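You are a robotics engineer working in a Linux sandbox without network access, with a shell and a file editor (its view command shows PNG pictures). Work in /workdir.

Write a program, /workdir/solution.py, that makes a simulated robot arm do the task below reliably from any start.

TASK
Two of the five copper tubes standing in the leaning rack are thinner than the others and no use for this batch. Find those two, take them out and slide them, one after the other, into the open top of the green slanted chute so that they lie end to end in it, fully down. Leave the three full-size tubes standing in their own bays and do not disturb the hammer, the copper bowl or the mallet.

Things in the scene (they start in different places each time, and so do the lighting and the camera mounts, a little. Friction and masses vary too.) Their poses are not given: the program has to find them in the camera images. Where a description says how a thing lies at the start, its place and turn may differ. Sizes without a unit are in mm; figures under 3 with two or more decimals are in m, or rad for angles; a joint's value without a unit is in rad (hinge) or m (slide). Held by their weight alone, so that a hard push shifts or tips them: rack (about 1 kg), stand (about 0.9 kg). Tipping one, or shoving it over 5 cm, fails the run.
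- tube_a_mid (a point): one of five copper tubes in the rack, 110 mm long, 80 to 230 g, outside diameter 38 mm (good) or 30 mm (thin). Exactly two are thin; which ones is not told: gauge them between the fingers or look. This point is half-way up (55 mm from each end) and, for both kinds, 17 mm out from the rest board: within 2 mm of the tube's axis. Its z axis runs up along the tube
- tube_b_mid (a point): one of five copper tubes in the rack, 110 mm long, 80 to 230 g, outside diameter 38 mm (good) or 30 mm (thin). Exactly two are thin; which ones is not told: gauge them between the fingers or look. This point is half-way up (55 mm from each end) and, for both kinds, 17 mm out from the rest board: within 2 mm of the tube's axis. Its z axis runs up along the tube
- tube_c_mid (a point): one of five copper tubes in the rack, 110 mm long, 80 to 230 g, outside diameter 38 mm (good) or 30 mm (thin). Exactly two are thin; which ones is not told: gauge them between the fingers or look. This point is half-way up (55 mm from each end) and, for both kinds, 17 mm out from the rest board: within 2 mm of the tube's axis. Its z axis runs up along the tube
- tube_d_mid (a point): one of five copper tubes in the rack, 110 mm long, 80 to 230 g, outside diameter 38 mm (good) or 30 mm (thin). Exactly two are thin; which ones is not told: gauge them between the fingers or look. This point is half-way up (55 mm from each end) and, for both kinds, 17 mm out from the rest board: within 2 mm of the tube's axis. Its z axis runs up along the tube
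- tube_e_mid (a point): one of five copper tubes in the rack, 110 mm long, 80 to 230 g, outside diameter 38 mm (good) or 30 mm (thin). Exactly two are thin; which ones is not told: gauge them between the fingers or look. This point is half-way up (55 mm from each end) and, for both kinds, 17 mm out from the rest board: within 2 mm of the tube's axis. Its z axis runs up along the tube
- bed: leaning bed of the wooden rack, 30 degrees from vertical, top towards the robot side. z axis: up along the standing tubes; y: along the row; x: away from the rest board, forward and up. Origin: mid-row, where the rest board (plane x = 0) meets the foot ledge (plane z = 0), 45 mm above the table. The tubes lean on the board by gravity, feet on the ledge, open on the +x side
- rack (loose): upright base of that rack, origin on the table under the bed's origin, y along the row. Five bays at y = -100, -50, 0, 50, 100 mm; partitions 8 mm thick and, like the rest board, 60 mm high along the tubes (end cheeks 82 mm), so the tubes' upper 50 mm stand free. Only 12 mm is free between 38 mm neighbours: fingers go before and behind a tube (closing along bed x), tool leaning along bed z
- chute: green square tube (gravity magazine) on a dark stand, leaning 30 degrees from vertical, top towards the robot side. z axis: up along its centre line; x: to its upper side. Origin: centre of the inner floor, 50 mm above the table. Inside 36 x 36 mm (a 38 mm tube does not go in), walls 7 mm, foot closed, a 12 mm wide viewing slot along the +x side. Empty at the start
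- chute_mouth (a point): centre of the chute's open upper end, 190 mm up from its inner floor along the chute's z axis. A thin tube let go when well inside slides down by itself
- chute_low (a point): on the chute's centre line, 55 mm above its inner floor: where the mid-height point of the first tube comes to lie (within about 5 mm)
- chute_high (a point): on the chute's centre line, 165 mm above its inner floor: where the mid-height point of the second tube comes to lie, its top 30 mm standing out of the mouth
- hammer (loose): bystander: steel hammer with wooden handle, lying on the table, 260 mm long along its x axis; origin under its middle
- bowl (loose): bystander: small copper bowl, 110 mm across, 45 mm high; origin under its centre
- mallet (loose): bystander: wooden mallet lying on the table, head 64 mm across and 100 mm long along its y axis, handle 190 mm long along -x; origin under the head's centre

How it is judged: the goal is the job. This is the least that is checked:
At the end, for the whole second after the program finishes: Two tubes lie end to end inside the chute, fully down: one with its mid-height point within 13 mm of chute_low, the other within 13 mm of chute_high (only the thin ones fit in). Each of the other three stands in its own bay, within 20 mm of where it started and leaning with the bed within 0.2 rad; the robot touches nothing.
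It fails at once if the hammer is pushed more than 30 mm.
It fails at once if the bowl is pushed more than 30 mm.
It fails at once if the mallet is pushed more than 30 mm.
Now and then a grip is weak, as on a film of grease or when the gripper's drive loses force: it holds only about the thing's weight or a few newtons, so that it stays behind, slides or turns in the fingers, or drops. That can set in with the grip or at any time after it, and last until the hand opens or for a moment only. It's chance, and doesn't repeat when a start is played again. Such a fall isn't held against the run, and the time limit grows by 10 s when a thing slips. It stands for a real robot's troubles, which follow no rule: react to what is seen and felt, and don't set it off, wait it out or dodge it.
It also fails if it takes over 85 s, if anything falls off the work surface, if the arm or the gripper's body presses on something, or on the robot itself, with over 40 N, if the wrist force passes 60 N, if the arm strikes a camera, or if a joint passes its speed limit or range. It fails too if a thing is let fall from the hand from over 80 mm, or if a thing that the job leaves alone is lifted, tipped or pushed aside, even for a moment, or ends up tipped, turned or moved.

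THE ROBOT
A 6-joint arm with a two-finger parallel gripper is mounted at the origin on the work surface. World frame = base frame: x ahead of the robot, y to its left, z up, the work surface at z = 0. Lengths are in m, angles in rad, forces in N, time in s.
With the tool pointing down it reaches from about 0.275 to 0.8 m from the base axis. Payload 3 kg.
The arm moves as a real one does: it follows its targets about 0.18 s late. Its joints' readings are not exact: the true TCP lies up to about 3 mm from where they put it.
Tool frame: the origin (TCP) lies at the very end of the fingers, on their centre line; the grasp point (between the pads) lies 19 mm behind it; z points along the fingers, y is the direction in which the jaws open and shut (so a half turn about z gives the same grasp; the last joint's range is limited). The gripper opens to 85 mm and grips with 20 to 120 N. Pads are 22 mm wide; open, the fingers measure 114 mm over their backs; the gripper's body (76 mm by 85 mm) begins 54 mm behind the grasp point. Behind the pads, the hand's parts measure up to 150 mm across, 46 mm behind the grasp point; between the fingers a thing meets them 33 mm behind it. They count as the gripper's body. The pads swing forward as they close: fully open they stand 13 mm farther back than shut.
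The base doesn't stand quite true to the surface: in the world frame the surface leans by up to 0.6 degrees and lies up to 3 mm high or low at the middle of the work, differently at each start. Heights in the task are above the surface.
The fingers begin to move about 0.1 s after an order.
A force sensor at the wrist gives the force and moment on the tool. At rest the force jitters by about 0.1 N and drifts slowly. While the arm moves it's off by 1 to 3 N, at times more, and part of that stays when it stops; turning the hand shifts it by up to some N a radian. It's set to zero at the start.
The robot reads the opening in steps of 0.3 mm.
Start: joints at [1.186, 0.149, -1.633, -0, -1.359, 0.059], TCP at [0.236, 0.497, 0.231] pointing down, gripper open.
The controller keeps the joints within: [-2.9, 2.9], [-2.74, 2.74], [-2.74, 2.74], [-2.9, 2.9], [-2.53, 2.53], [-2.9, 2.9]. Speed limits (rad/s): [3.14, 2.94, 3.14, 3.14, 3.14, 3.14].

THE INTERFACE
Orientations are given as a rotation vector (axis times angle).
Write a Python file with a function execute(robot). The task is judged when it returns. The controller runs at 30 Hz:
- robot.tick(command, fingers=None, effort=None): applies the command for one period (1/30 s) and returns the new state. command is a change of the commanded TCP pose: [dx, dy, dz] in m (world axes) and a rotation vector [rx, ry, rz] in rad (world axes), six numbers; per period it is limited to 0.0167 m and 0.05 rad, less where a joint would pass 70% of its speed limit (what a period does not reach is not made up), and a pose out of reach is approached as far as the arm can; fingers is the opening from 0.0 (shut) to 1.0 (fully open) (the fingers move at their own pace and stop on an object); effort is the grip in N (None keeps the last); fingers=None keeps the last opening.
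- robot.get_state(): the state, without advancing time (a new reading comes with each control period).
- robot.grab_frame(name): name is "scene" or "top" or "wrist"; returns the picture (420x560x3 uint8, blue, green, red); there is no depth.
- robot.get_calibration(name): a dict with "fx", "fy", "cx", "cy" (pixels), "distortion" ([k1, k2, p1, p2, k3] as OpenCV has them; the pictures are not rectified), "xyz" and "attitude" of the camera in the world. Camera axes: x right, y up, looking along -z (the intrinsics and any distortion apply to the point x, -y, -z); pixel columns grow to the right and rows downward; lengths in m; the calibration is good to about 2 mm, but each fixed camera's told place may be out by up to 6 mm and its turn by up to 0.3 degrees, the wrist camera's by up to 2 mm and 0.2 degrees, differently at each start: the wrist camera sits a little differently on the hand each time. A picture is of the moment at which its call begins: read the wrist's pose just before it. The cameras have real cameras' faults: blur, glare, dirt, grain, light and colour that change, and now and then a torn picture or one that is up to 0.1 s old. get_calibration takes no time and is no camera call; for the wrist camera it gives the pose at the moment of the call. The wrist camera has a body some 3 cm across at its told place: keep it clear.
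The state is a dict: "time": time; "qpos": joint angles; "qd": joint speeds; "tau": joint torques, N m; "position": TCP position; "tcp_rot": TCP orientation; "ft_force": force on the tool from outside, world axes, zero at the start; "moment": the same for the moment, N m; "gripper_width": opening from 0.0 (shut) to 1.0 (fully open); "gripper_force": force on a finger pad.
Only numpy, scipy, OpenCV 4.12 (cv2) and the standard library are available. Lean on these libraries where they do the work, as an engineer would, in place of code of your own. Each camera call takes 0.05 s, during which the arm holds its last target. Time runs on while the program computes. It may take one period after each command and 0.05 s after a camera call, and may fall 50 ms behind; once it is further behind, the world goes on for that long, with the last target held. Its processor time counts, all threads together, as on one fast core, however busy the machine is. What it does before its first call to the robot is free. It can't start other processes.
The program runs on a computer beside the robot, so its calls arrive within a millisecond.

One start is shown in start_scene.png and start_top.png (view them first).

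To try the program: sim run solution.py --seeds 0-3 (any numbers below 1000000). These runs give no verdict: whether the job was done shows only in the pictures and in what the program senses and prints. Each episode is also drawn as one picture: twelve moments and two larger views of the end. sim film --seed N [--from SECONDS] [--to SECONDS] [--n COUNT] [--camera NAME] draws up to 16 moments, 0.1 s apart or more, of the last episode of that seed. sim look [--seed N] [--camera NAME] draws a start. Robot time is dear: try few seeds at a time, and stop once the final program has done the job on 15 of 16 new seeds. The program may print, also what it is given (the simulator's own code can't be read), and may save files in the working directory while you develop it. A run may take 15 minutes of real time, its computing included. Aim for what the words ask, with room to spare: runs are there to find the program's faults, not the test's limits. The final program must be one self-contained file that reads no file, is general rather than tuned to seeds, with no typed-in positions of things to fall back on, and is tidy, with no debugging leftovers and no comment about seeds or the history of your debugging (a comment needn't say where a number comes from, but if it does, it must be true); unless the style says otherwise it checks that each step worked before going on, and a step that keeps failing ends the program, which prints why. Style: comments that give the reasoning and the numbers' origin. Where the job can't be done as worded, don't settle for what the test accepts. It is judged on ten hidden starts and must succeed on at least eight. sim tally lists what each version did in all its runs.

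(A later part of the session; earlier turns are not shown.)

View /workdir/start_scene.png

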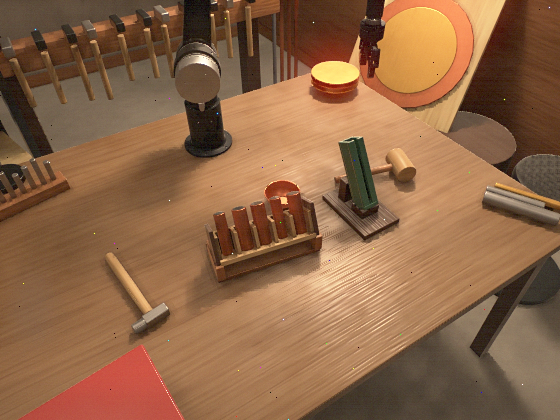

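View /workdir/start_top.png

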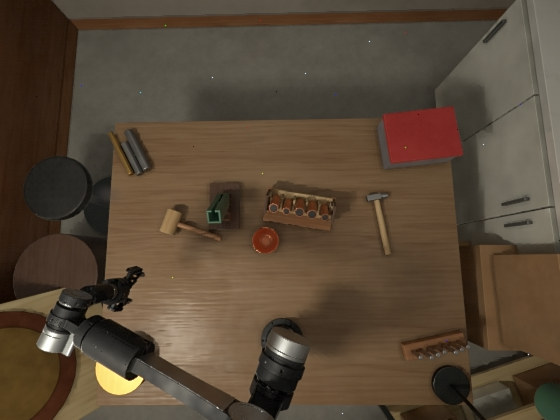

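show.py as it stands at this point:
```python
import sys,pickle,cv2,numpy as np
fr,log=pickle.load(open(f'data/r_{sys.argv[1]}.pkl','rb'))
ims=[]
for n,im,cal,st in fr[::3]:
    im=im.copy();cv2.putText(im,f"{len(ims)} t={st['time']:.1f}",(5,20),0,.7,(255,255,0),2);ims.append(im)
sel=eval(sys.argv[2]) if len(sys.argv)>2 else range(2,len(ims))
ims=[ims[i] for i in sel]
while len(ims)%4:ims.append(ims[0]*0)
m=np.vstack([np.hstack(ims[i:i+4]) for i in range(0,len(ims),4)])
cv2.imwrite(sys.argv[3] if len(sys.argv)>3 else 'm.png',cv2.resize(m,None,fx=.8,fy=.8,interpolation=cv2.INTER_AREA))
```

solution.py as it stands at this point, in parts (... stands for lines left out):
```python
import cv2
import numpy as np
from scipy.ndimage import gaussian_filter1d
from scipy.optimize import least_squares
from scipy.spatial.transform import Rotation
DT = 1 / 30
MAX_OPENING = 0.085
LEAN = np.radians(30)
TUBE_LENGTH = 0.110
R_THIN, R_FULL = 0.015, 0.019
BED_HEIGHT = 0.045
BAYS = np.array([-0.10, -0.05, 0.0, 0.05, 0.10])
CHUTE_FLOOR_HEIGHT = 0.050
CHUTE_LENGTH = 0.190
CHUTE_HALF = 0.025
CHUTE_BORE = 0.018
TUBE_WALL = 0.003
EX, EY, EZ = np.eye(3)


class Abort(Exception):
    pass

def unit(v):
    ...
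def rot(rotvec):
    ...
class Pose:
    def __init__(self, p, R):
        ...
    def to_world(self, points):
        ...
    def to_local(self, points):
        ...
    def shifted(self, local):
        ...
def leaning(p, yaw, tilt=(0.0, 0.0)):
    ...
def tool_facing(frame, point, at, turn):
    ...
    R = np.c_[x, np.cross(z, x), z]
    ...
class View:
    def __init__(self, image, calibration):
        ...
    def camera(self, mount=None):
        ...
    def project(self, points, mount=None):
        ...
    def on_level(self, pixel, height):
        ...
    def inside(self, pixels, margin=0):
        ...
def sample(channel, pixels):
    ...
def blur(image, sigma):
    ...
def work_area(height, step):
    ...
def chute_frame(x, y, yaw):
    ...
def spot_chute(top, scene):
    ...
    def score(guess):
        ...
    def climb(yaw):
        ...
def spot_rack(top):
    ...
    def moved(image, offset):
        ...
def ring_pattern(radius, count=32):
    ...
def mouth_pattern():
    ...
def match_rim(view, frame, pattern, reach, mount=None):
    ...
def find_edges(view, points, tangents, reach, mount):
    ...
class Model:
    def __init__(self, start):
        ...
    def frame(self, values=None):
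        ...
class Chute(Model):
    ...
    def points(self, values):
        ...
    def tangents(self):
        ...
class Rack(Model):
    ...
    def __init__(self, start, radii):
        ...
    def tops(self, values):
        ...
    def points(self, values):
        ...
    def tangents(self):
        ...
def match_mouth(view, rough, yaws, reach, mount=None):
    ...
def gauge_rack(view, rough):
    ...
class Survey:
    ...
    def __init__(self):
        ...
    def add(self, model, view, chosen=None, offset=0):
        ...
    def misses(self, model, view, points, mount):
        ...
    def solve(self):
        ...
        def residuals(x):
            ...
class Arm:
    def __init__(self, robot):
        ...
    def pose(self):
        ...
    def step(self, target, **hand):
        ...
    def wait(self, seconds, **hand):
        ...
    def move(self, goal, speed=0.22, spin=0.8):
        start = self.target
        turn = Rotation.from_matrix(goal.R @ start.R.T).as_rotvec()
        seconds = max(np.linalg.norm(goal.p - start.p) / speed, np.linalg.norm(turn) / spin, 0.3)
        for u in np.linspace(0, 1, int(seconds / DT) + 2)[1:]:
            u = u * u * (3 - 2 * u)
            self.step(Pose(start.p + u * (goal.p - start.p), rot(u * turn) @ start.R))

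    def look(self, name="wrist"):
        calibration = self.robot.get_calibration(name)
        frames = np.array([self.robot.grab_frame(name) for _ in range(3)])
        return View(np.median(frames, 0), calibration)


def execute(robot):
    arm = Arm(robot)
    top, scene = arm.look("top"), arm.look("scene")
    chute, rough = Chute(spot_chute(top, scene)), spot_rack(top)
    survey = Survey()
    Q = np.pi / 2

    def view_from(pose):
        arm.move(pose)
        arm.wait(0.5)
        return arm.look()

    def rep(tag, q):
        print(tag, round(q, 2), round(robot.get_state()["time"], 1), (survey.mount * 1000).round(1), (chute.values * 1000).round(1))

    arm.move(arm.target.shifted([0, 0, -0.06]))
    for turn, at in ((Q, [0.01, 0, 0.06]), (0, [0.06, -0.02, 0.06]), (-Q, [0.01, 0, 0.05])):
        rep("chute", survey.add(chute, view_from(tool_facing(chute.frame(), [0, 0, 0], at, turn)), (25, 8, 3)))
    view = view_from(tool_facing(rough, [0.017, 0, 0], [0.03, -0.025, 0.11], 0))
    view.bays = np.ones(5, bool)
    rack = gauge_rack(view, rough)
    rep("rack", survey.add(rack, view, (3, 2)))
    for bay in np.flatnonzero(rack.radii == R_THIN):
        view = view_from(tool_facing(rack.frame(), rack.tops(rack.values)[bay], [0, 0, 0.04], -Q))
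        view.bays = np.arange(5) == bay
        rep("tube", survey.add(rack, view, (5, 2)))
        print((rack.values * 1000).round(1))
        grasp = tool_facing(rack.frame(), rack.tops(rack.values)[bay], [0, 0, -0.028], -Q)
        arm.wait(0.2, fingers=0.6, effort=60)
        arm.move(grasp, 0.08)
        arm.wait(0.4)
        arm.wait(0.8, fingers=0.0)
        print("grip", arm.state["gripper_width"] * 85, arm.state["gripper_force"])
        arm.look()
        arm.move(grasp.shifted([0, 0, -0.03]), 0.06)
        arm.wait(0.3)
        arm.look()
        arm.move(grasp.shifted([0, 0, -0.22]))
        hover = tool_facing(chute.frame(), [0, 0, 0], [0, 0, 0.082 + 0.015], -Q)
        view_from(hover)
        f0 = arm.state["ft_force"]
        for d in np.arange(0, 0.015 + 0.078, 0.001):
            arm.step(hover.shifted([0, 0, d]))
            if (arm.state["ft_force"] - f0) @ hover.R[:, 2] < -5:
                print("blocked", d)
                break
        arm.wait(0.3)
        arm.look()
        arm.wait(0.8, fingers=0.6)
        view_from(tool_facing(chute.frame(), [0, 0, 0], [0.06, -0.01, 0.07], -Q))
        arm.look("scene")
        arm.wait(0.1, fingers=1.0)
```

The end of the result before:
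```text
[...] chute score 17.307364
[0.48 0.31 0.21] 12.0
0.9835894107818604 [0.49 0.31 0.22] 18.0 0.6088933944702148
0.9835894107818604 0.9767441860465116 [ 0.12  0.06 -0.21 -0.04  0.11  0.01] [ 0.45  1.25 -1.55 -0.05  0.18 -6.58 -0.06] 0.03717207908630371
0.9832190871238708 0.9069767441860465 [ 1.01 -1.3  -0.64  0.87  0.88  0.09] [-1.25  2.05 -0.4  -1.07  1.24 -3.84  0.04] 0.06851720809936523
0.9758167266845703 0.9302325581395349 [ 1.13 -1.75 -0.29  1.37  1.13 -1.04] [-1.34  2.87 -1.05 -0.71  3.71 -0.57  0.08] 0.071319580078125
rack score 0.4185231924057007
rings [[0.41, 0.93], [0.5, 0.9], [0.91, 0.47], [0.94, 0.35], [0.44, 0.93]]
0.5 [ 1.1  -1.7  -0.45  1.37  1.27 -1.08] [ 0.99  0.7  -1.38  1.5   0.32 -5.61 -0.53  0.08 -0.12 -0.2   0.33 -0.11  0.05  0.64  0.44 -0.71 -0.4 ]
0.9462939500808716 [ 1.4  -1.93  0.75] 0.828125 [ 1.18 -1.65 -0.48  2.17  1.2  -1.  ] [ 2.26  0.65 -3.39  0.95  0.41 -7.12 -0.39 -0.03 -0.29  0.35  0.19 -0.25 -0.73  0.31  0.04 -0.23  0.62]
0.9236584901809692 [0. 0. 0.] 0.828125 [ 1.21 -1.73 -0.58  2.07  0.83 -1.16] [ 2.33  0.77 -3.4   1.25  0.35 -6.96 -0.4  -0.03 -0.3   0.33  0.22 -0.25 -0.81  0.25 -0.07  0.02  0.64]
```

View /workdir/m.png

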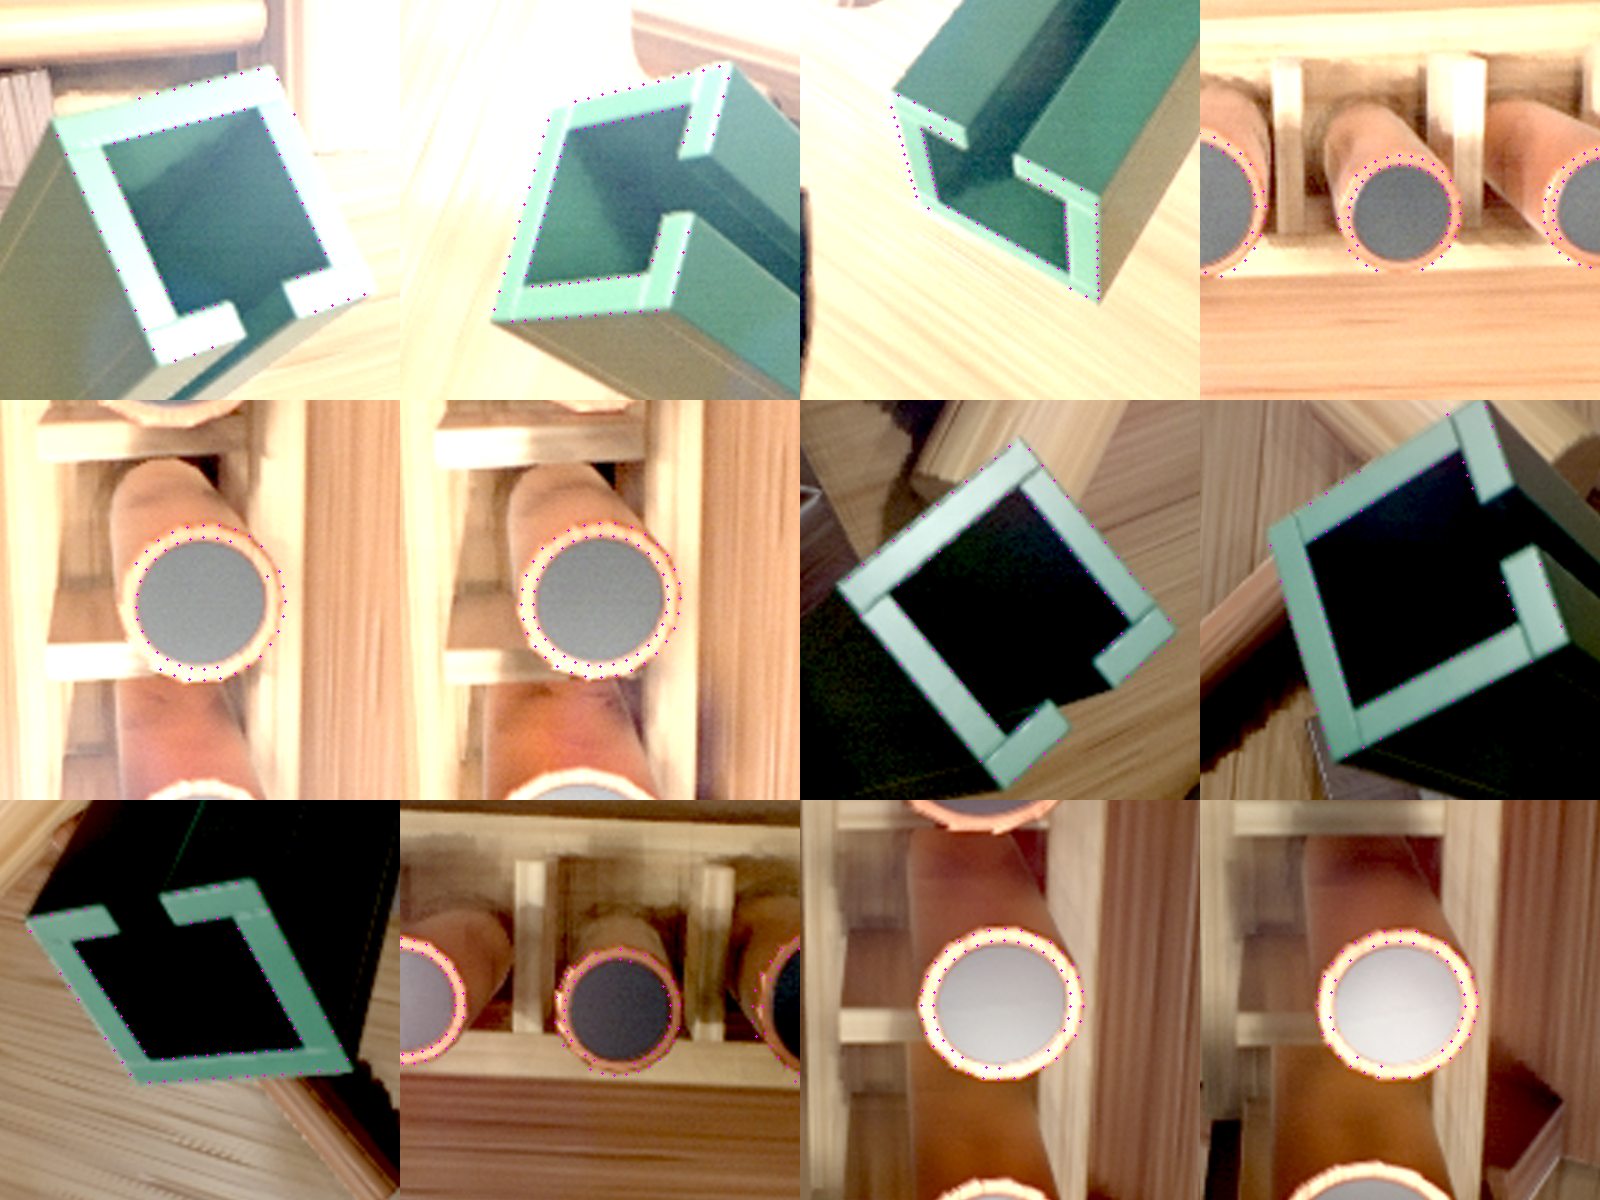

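```bash
cd /workdir; python3 - <<'E'
s=open('solution.py').read()
s=s.replace("TUBE_WALL = 0.003","TUBE_WALL = 0.0025")
s=s.replace('''    def look(self, name''','''    def settle(self):
        goal = self.target
        for _ in range(3):
            self.wait(0.45)
            here = self.pose()
            if np.linalg.norm(here.p - goal.p) < 0.004 and np.abs(here.R - goal.R).max() < 0.015:
                return
            print("resync")
            self.target = here
            self.move(goal, 0.1, 0.4)
        raise Abort("the arm does not reach its target")

    def look(self, name''')
s=s[:s.index('def execute')]+'''def execute(robot):
    np.set_printoptions(precision=1, suppress=True, linewidth=170)
    arm = Arm(robot)
    top, scene = arm.look("top"), arm.look("scene")
    rough_chute, rough = spot_chute(top, scene), spot_rack(top)
    survey = Survey()
    Q = np.pi / 2

    def view_from(pose):
        arm.move(pose)
        arm.settle()
        return arm.look()

    def rep(tag, q, m):
        print(tag, np.round(q, 2).tolist(), round(robot.get_state()["time"], 1), (survey.mount * 1000), (m.values * 1000))

    arm.move(arm.target.shifted([0, 0, -0.06]))
    view = view_from(tool_facing(rough_chute, [0, 0, 0], [0.01, 0, 0.06], Q))
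    score, frame = match_mouth(view, rough_chute, np.radians(np.arange(-16, 17, 4)), 0.025)
    chute = Chute(frame)
    rep("chute", [score, survey.add(chute, view)], chute)
    for turn, at in ((0, [0.06, -0.02, 0.06]), (-Q, [0.01, 0, 0.05])):
        view = view_from(tool_facing(chute.frame(), [0, 0, 0], at, turn))
        score, frame = match_rim(view, chute.frame(), mouth_pattern(), 0.01, survey.mount)
        rep("chute", [score, survey.add(chute, view, offset=frame.p - chute.frame().p)], chute)
    view = view_from(tool_facing(rough, [0.017, 0, 0], [0.03, -0.025, 0.11], 0))
    rack = gauge_rack(view, rough)
    rep("rack", survey.add(rack, view), rack)
    for bay in np.flatnonzero(rack.radii == R_THIN):
        view = view_from(tool_facing(rack.frame(), rack.tops(rack.values)[bay], [0, 0, 0.04], -Q))
        g = rack.frame().shifted(rack.tops(rack.values)[bay])
        score, frame = match_rim(view, g, ring_pattern(R_THIN), 0.01, survey.mount)
        rep("tube", [score, survey.add(rack, view, np.arange(64) + 64 * bay, frame.p - g.p)], rack)
        grasp = tool_facing(rack.frame(), rack.tops(rack.values)[bay], [0, 0, -0.028], -Q)
        arm.wait(0.2, fingers=0.6, effort=60)
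        arm.move(grasp, 0.08)
        arm.wait(0.4)
        arm.wait(0.8, fingers=0.0)
        print("grip", arm.state["gripper_width"] * 85, arm.state["gripper_force"])
        arm.look()
        arm.move(grasp.shifted([0, 0, -0.03]), 0.06)
        arm.wait(0.3)
        arm.look()
        arm.move(grasp.shifted([0, 0, -0.22]))
        arm.look()
        hover = tool_facing(chute.frame(), [0, 0, 0], [0, 0, 0.082 + 0.015], -Q)
        view_from(hover)
        print("hover", arm.state["gripper_width"] * 85, arm.state["gripper_force"])
        f0 = arm.state["ft_force"]
        F = []
        for d in np.arange(0, 0.015 + 0.078, 0.001):
            arm.step(hover.shifted([0, 0, d]))
            F.append((arm.state["ft_force"] - f0) @ hover.R)
            if F[-1][2] < -5:
                print("blocked", d)
                return
        print("F", np.abs(F).max(0))
        arm.wait(0.3)
        arm.look()
        arm.wait(0.8, fingers=0.6)
        view_from(tool_facing(chute.frame(), [0, 0, 0], [0.06, -0.02, 0.07], -Q))
        arm.look("scene")
        arm.wait(0.1, fingers=1.0)
'''
open('solution.py','w').write(s)
E
cat solution.py rec.py > dev.py; sim run dev.py --seeds 0-3
```

```text
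seed 0: ran (45.33 s, 2.83 s of it while the program computed)
  peaks (forces smoothed over 0.04 s; joint_speed as a share of its limit): {'wrist_N': 16.74, 'joint_speed': 0.69}
  printed:
    key 93995
    chute score 9.637404
    rack score 0.3229410946369171
    chute [0.89, 0.91] 4.3 [-0.3 -0.2  0.6  0.1 -0.3 -0. ] [ -3.9   1.5   4.3   0.5  -0.2 -33.4   0.2]
    chute [0.99, 0.99] 7.0 [-0.4 -1.6  0.3  0.6 -0.2 -0. ] [ -5.1   3.5   5.4   1.7   0.7 -29.9   0.2]
    chute [0.98, 0.91] 9.7 [-0.5 -2.   0.2  0.6  0.3 -2.7] [ -4.9   3.9   5.6   1.   -0.4 -28.1   0.2]
    resync
    rings [[0.46, 0.94], [0.86, 0.35], [0.87, 0.44], [0.49, 0.93], [0.48, 0.94]]
    rack 0.5 13.5 [-0.6 -1.9  0.1  0.6  0.5 -2.7] [ 0.6 -0.5 -0.8  2.3 -0.3  3.9 -0.7  0.1 -0.1 -0.1 -0.   0.1 -1.7 -0.4 -1.1  1.   2. ]
    tube [0.84, 0.3] 16.4 [-0.4 -2.   0.3  1.3 -0.1 -3.6] [ 0.  -0.3  1.8 -0.  -0.8  4.8 -0.6 -0.   0.2 -0.1 -0.1  0.1 -0.5  0.5 -1.2  0.4  0.8]
    grip 28.247072599531617 60.49639284610748
    hover 28.247072599531617 59.55813109874725
    F [1.1 1.2 1.1]
    tube [0.81, 0.41] 31.7 [-0.4 -2.1  0.3  1.3 -0.4 -3.6] [-0.2 -0.2  2.4  1.2 -1.1  5.4 -0.7 -0.   0.2 -0.1 -0.1  0.1 -0.4  0.2 -0.6  0.2  0.5]
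    grip 28.50386416861826 59.79074478149414
    hover 28.247072599531617 59.50270235538483
    F [1.2 0.9 1.1]
seed 1: ran (44.82 s, 2.72 s of it while the program computed)
  peaks (forces smoothed over 0.04 s; joint_speed as a share of its limit): {'wrist_N': 11.64, 'joint_speed': 0.68}
  printed:
    key 15234
    chute score 17.307364
    rack score 0.4185231924057007
    chute [0.97, 1.0] 4.5 [-0.  -0.   0.1 -0.  -0.  -0. ] [-0.5  0.1  0.5  0.4 -0.  33.3  0.2]
    chute [0.99, 1.0] 7.0 [ 1.2 -0.9 -0.1  0.3  0.7  0. ] [-0.1  1.5  1.8  1.2  0.7 34.1  0.1]
    chute [0.99, 0.88] 9.7 [ 1.2 -1.5 -0.1  0.4  1.3 -2.5] [ 0.6  2.   1.3 -0.6 -0.2 34.9  0.1]
    resync
    rings [[0.44, 0.95], [0.5, 0.9], [0.86, 0.43], [0.79, 0.37], [0.46, 0.85]]
    rack 0.5 13.3 [ 1.1 -1.5 -0.2  0.4  1.6 -2.5] [ 0.7  0.5 -1.   2.7  0.  -0.1 -0.6  0.  -0.1 -0.1  0.1 -0.  -0.2  1.   0.2 -0.5 -0.6]
    resync
    tube [0.81, 0.45] 16.9 [ 1.1 -1.4 -0.2  1.1  1.7 -2.5] [ 1.3  0.5 -1.7  2.8 -0.   0.  -0.6 -0.  -0.1  0.1  0.1 -0.1 -0.5  0.9  0.1 -0.3 -0.2]
    grip 28.247072599531617 59.86553370952606
    hover 28.247072599531617 59.59625065326691
    F [1.3 1.2 1.2]
    tube [0.8, 0.44] 31.5 [ 1.2 -1.4 -0.2  1.5  1.6 -2.2] [ 1.3  0.4 -1.5  4.1 -0.2 -0.3 -0.6 -0.  -0.1  0.1  0.2 -0.1 -0.4  0.9  0.1 -0.3 -0.3]
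    grip 28.247072599531617 59.62892711162567
    hover 28.247072599531617 59.57943320274353
    F [1.1 1.1 1.1]
seed 2: ran (44.04 s, 2.44 s of it while the program computed)
  peaks (forces smoothed over 0.04 s; joint_speed as a share of its limit): {'wrist_N': 16.61, 'joint_speed': 0.56}
  printed:
    key 97601
    chute score 15.441505
    rack score 0.5199990272521973
    chute [0.92, 0.84] 4.4 [-0.2 -0.1  0.3  0.1 -0.1  0. ] [-1.6  0.2  2.3 -0.3  0.1 11.5  0.1]
    chute [0.92, 0.81] 7.1 [-0.2 -1.6 -0.1  0.9 -0.1  0.1] [-2.1  2.1  2.6  0.1  0.4 11.9  0.1]
    chute [0.95, 0.97] 9.8 [-0.4 -2.  -0.1  0.9  0.4 -2.7] [-2.   2.6  2.9 -0.5 -0.4 18.6  0.1]
    rings [[0.44, 0.89], [0.5, 0.85], [0.82, 0.38], [0.88, 0.35], [0.42, 0.95]]
    rack 0.47 12.8 [-0.4 -1.9 -0.6  0.8  0.4 -2.7] [ 1.4 -1.5 -3.5  0.4 -0.5  3.9 -0.6  0.   0.  -0.1 -0.1  0.1 -1.8 -1.1 -1.2  0.9  3.1]
    tube [0.94, 0.36] 15.7 [-0.3 -2.1 -0.2  1.6 -0.3 -3. ] [ 0.8 -0.9  0.1 -0.6 -0.5  3.4 -0.4 -0.  -0.   0.2 -0.1 -0.  -0.3 -0.4 -0.7 -0.1  1.5]
    grip 28.247072599531617 59.80531096458435
    hover 28.247072599531617 59.45117890834808
    F [1.1 1.2 1.2]
    tube [0.83, 0.56] 30.7 [-0.2 -2.3 -0.4  1.8 -1.1 -2.7] [ 1.2 -0.8  0.1 -1.6  0.   1.6 -0.2 -0.  -0.   0.1  0.  -0.1 -0.5 -0.5 -1.   0.5  1.6]
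    grip 28.247072599531617 59.76259231567383
    hover 28.247072599531617 59.42778468132019
    F [0.9 1.4 1.3]
seed 3: ran (42.81 s, 1.84 s of it while the program computed)
  peaks (forces smoothed over 0.04 s; joint_speed as a share of its limit): {'wrist_N': 11.52, 'joint_speed': 0.65}
  printed:
    key 32339
    chute score 23.611767
    rack score 0.3569399118423462
    chute [0.94, 0.86] 4.2 [-0.1 -0.1  0.2  0.1 -0.1  0. ] [ -1.3   0.3   1.7  -0.9   0.  -22.9   0.1]
    chute [0.91, 0.66] 7.0 [ 0.2 -0.5  0.2  0.3  0.1  0.1] [ -1.6   1.1   2.5  -0.4  -0.1 -16.    0.2]
    chute [0.95, 0.78] 9.6 [ 0.1 -0.8  0.2  0.3  0.4 -1.2] [-1.6  1.4  2.6 -0.5 -1.  -8.9  0.1]
    rings [[0.5, 0.92], [0.84, 0.31], [0.52, 0.9], [0.8, 0.35], [0.49, 0.91]]
    rack 0.76 12.3 [ 0.  -0.6 -0.6  0.2  0.6 -1.3] [ 2.8  1.  -6.6  2.5 -0.6  3.9  0.2 -0.  -0.1  0.1 -0.   0.  -2.  -2.3  0.7  1.3  2.4]
    tube [0.9, 0.53] 15.2 [ 0.2 -0.9 -0.2  0.3 -0.5 -1.7] [ 1.9  1.2 -3.2 -2.6 -2.1  2.3  0.3 -0.1  0.1  0.  -0.  -0.1 -0.5 -1.2  0.5  0.4  0.9]
    grip 28.247072599531617 60.01880943775177
    hover 28.247072599531617 59.32223618030548
    F [1.2 1.1 4.6]
    tube [0.92, 0.58] 29.7 [ 0.2 -1.1 -0.2 -0.5 -1.1 -2.8] [ 1.9  1.5 -3.6 -3.4 -2.2  4.   0.2 -0.1  0.2  0.1 -0.3  0.1 -0.7 -1.4  0.4  0.8  1. ]
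    grip 28.247072599531617 59.60689187049866
    hover 28.247072599531617 59.38295066356659
    F [1.2 1.4 1. ]
seed 0 drawn, picture: /workdir/pics/film_13_0.png
seed 1 drawn, picture: /workdir/pics/film_13_1.png
seed 2 drawn, picture: /workdir/pics/film_13_2.png
seed 3 drawn, picture: /workdir/pics/film_13_3.png
4 run
```

```bash
cd /workdir; python3 show.py 93995 "range(4,20)"; python3 show.py 32339 "range(4,20)" m2.png
cat > t3.py <<'E'
from solution import *
import pickle
np.set_printoptions(precision=2,suppress=True,linewidth=160)
for k in (93995,32339):
    fr,log=pickle.load(open(f'data/r_{k}.pkl','rb'))
    # settle behaviour
    T=np.array([l[2]['time'] for l in log]);P=np.array([l[2]['position'] for l in log]);R=Rotation.from_rotvec([l[2]['tcp_rot'] for l in log])
    for f in fr[6:21:3]:
        i=np.searchsorted(T,f[3]['time']-1e-3)
        print(f[3]['time'],f[3]['qd'],[np.degrees((R[j]*R[i].inv()).magnitude()).round(2) for j in (i-6,i-3,i-1,i+1)],[(1e3*np.linalg.norm(P[j]-P[i])).round(1) for j in (i-6,i-3,i-1,i+1)])
    F=np.array([l[2]['ft_force'] for l in log])
    W=np.ones((600,1800,3),np.uint8)*255
    Ft=R.inv().apply(F)
    for a,c in enumerate([(0,0,255),(0,160,0),(255,0,0)]):
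        cv2.polylines(W,[np.int32(np.c_[T*40,300-Ft[:,a]*15])],False,c)
    cv2.polylines(W,[np.int32(np.c_[T*40,590-np.array([l[2]['gripper_width'] for l in log])*100])],False,(0,0,0))
    cv2.imwrite(f'f{k}.png',W)
cv2.imwrite('m3.png',np.vstack([cv2.imread(f'f{k}.png') for k in (93995,32339)]))
E
python3 t3.py
```

View /workdir/m.png

View /workdir/m2.png

View /workdir/m3.png

```text
3.7083 [-0.01  0.   -0.01 -0.    0.01 -0.  ] [np.float64(0.16), np.float64(0.04), np.float64(0.01), np.float64(0.06)] [np.float64(1.4), np.float64(0.5), np.float64(0.2), np.float64(0.5)]
6.7833 [ 0.01  0.   -0.    0.   -0.    0.  ] [np.float64(0.06), np.float64(0.04), np.float64(0.01), np.float64(0.05)] [np.float64(1.5), np.float64(0.6), np.float64(0.1), np.float64(0.5)]
9.475 [-0.01  0.01  0.01  0.01  0.01  0.  ] [np.float64(0.38), np.float64(0.13), np.float64(0.03), np.float64(0.11)] [np.float64(1.4), np.float64(0.5), np.float64(0.1), np.float64(0.5)]
12.8917 [-0.  0.  0.  0. -0. -0.] [np.float64(0.13), np.float64(0.04), np.float64(0.01), np.float64(0.03)] [np.float64(0.1), np.float64(0.0), np.float64(0.0), np.float64(0.1)]
15.95 [-0.   -0.   -0.   -0.    0.01  0.  ] [np.float64(0.18), np.float64(0.05), np.float64(0.01), np.float64(0.06)] [np.float64(0.6), np.float64(0.2), np.float64(0.1), np.float64(0.3)]
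3.8417 [-0.    0.   -0.    0.01  0.01 -0.01] [np.float64(0.14), np.float64(0.06), np.float64(0.02), np.float64(0.21)] [np.float64(0.5), np.float64(0.2), np.float64(0.1), np.float64(2.5)]
6.6333 [ 0.   -0.01 -0.   -0.   -0.    0.  ] [np.float64(0.24), np.float64(0.07), np.float64(0.02), np.float64(0.06)] [np.float64(1.4), np.float64(0.4), np.float64(0.1), np.float64(0.4)]
9.3833 [ 0.01  0.01  0.01 -0.01 -0.02  0.  ] [np.float64(0.18), np.float64(0.14), np.float64(0.04), np.float64(0.1)] [np.float64(1.7), np.float64(0.7), np.float64(0.2), np.float64(0.4)]
11.8167 [-0.02  0.    0.    0.01  0.   -0.01] [np.float64(0.12), np.float64(0.07), np.float64(0.03), np.float64(0.15)] [np.float64(1.9), np.float64(0.8), np.float64(0.2), np.float64(1.0)]
14.85 [ 0.01 -0.    0.    0.    0.    0.  ] [np.float64(0.11), np.float64(0.05), np.float64(0.01), np.float64(0.16)] [np.float64(2.1), np.float64(0.8), np.float64(0.2), np.float64(0.2)]
```

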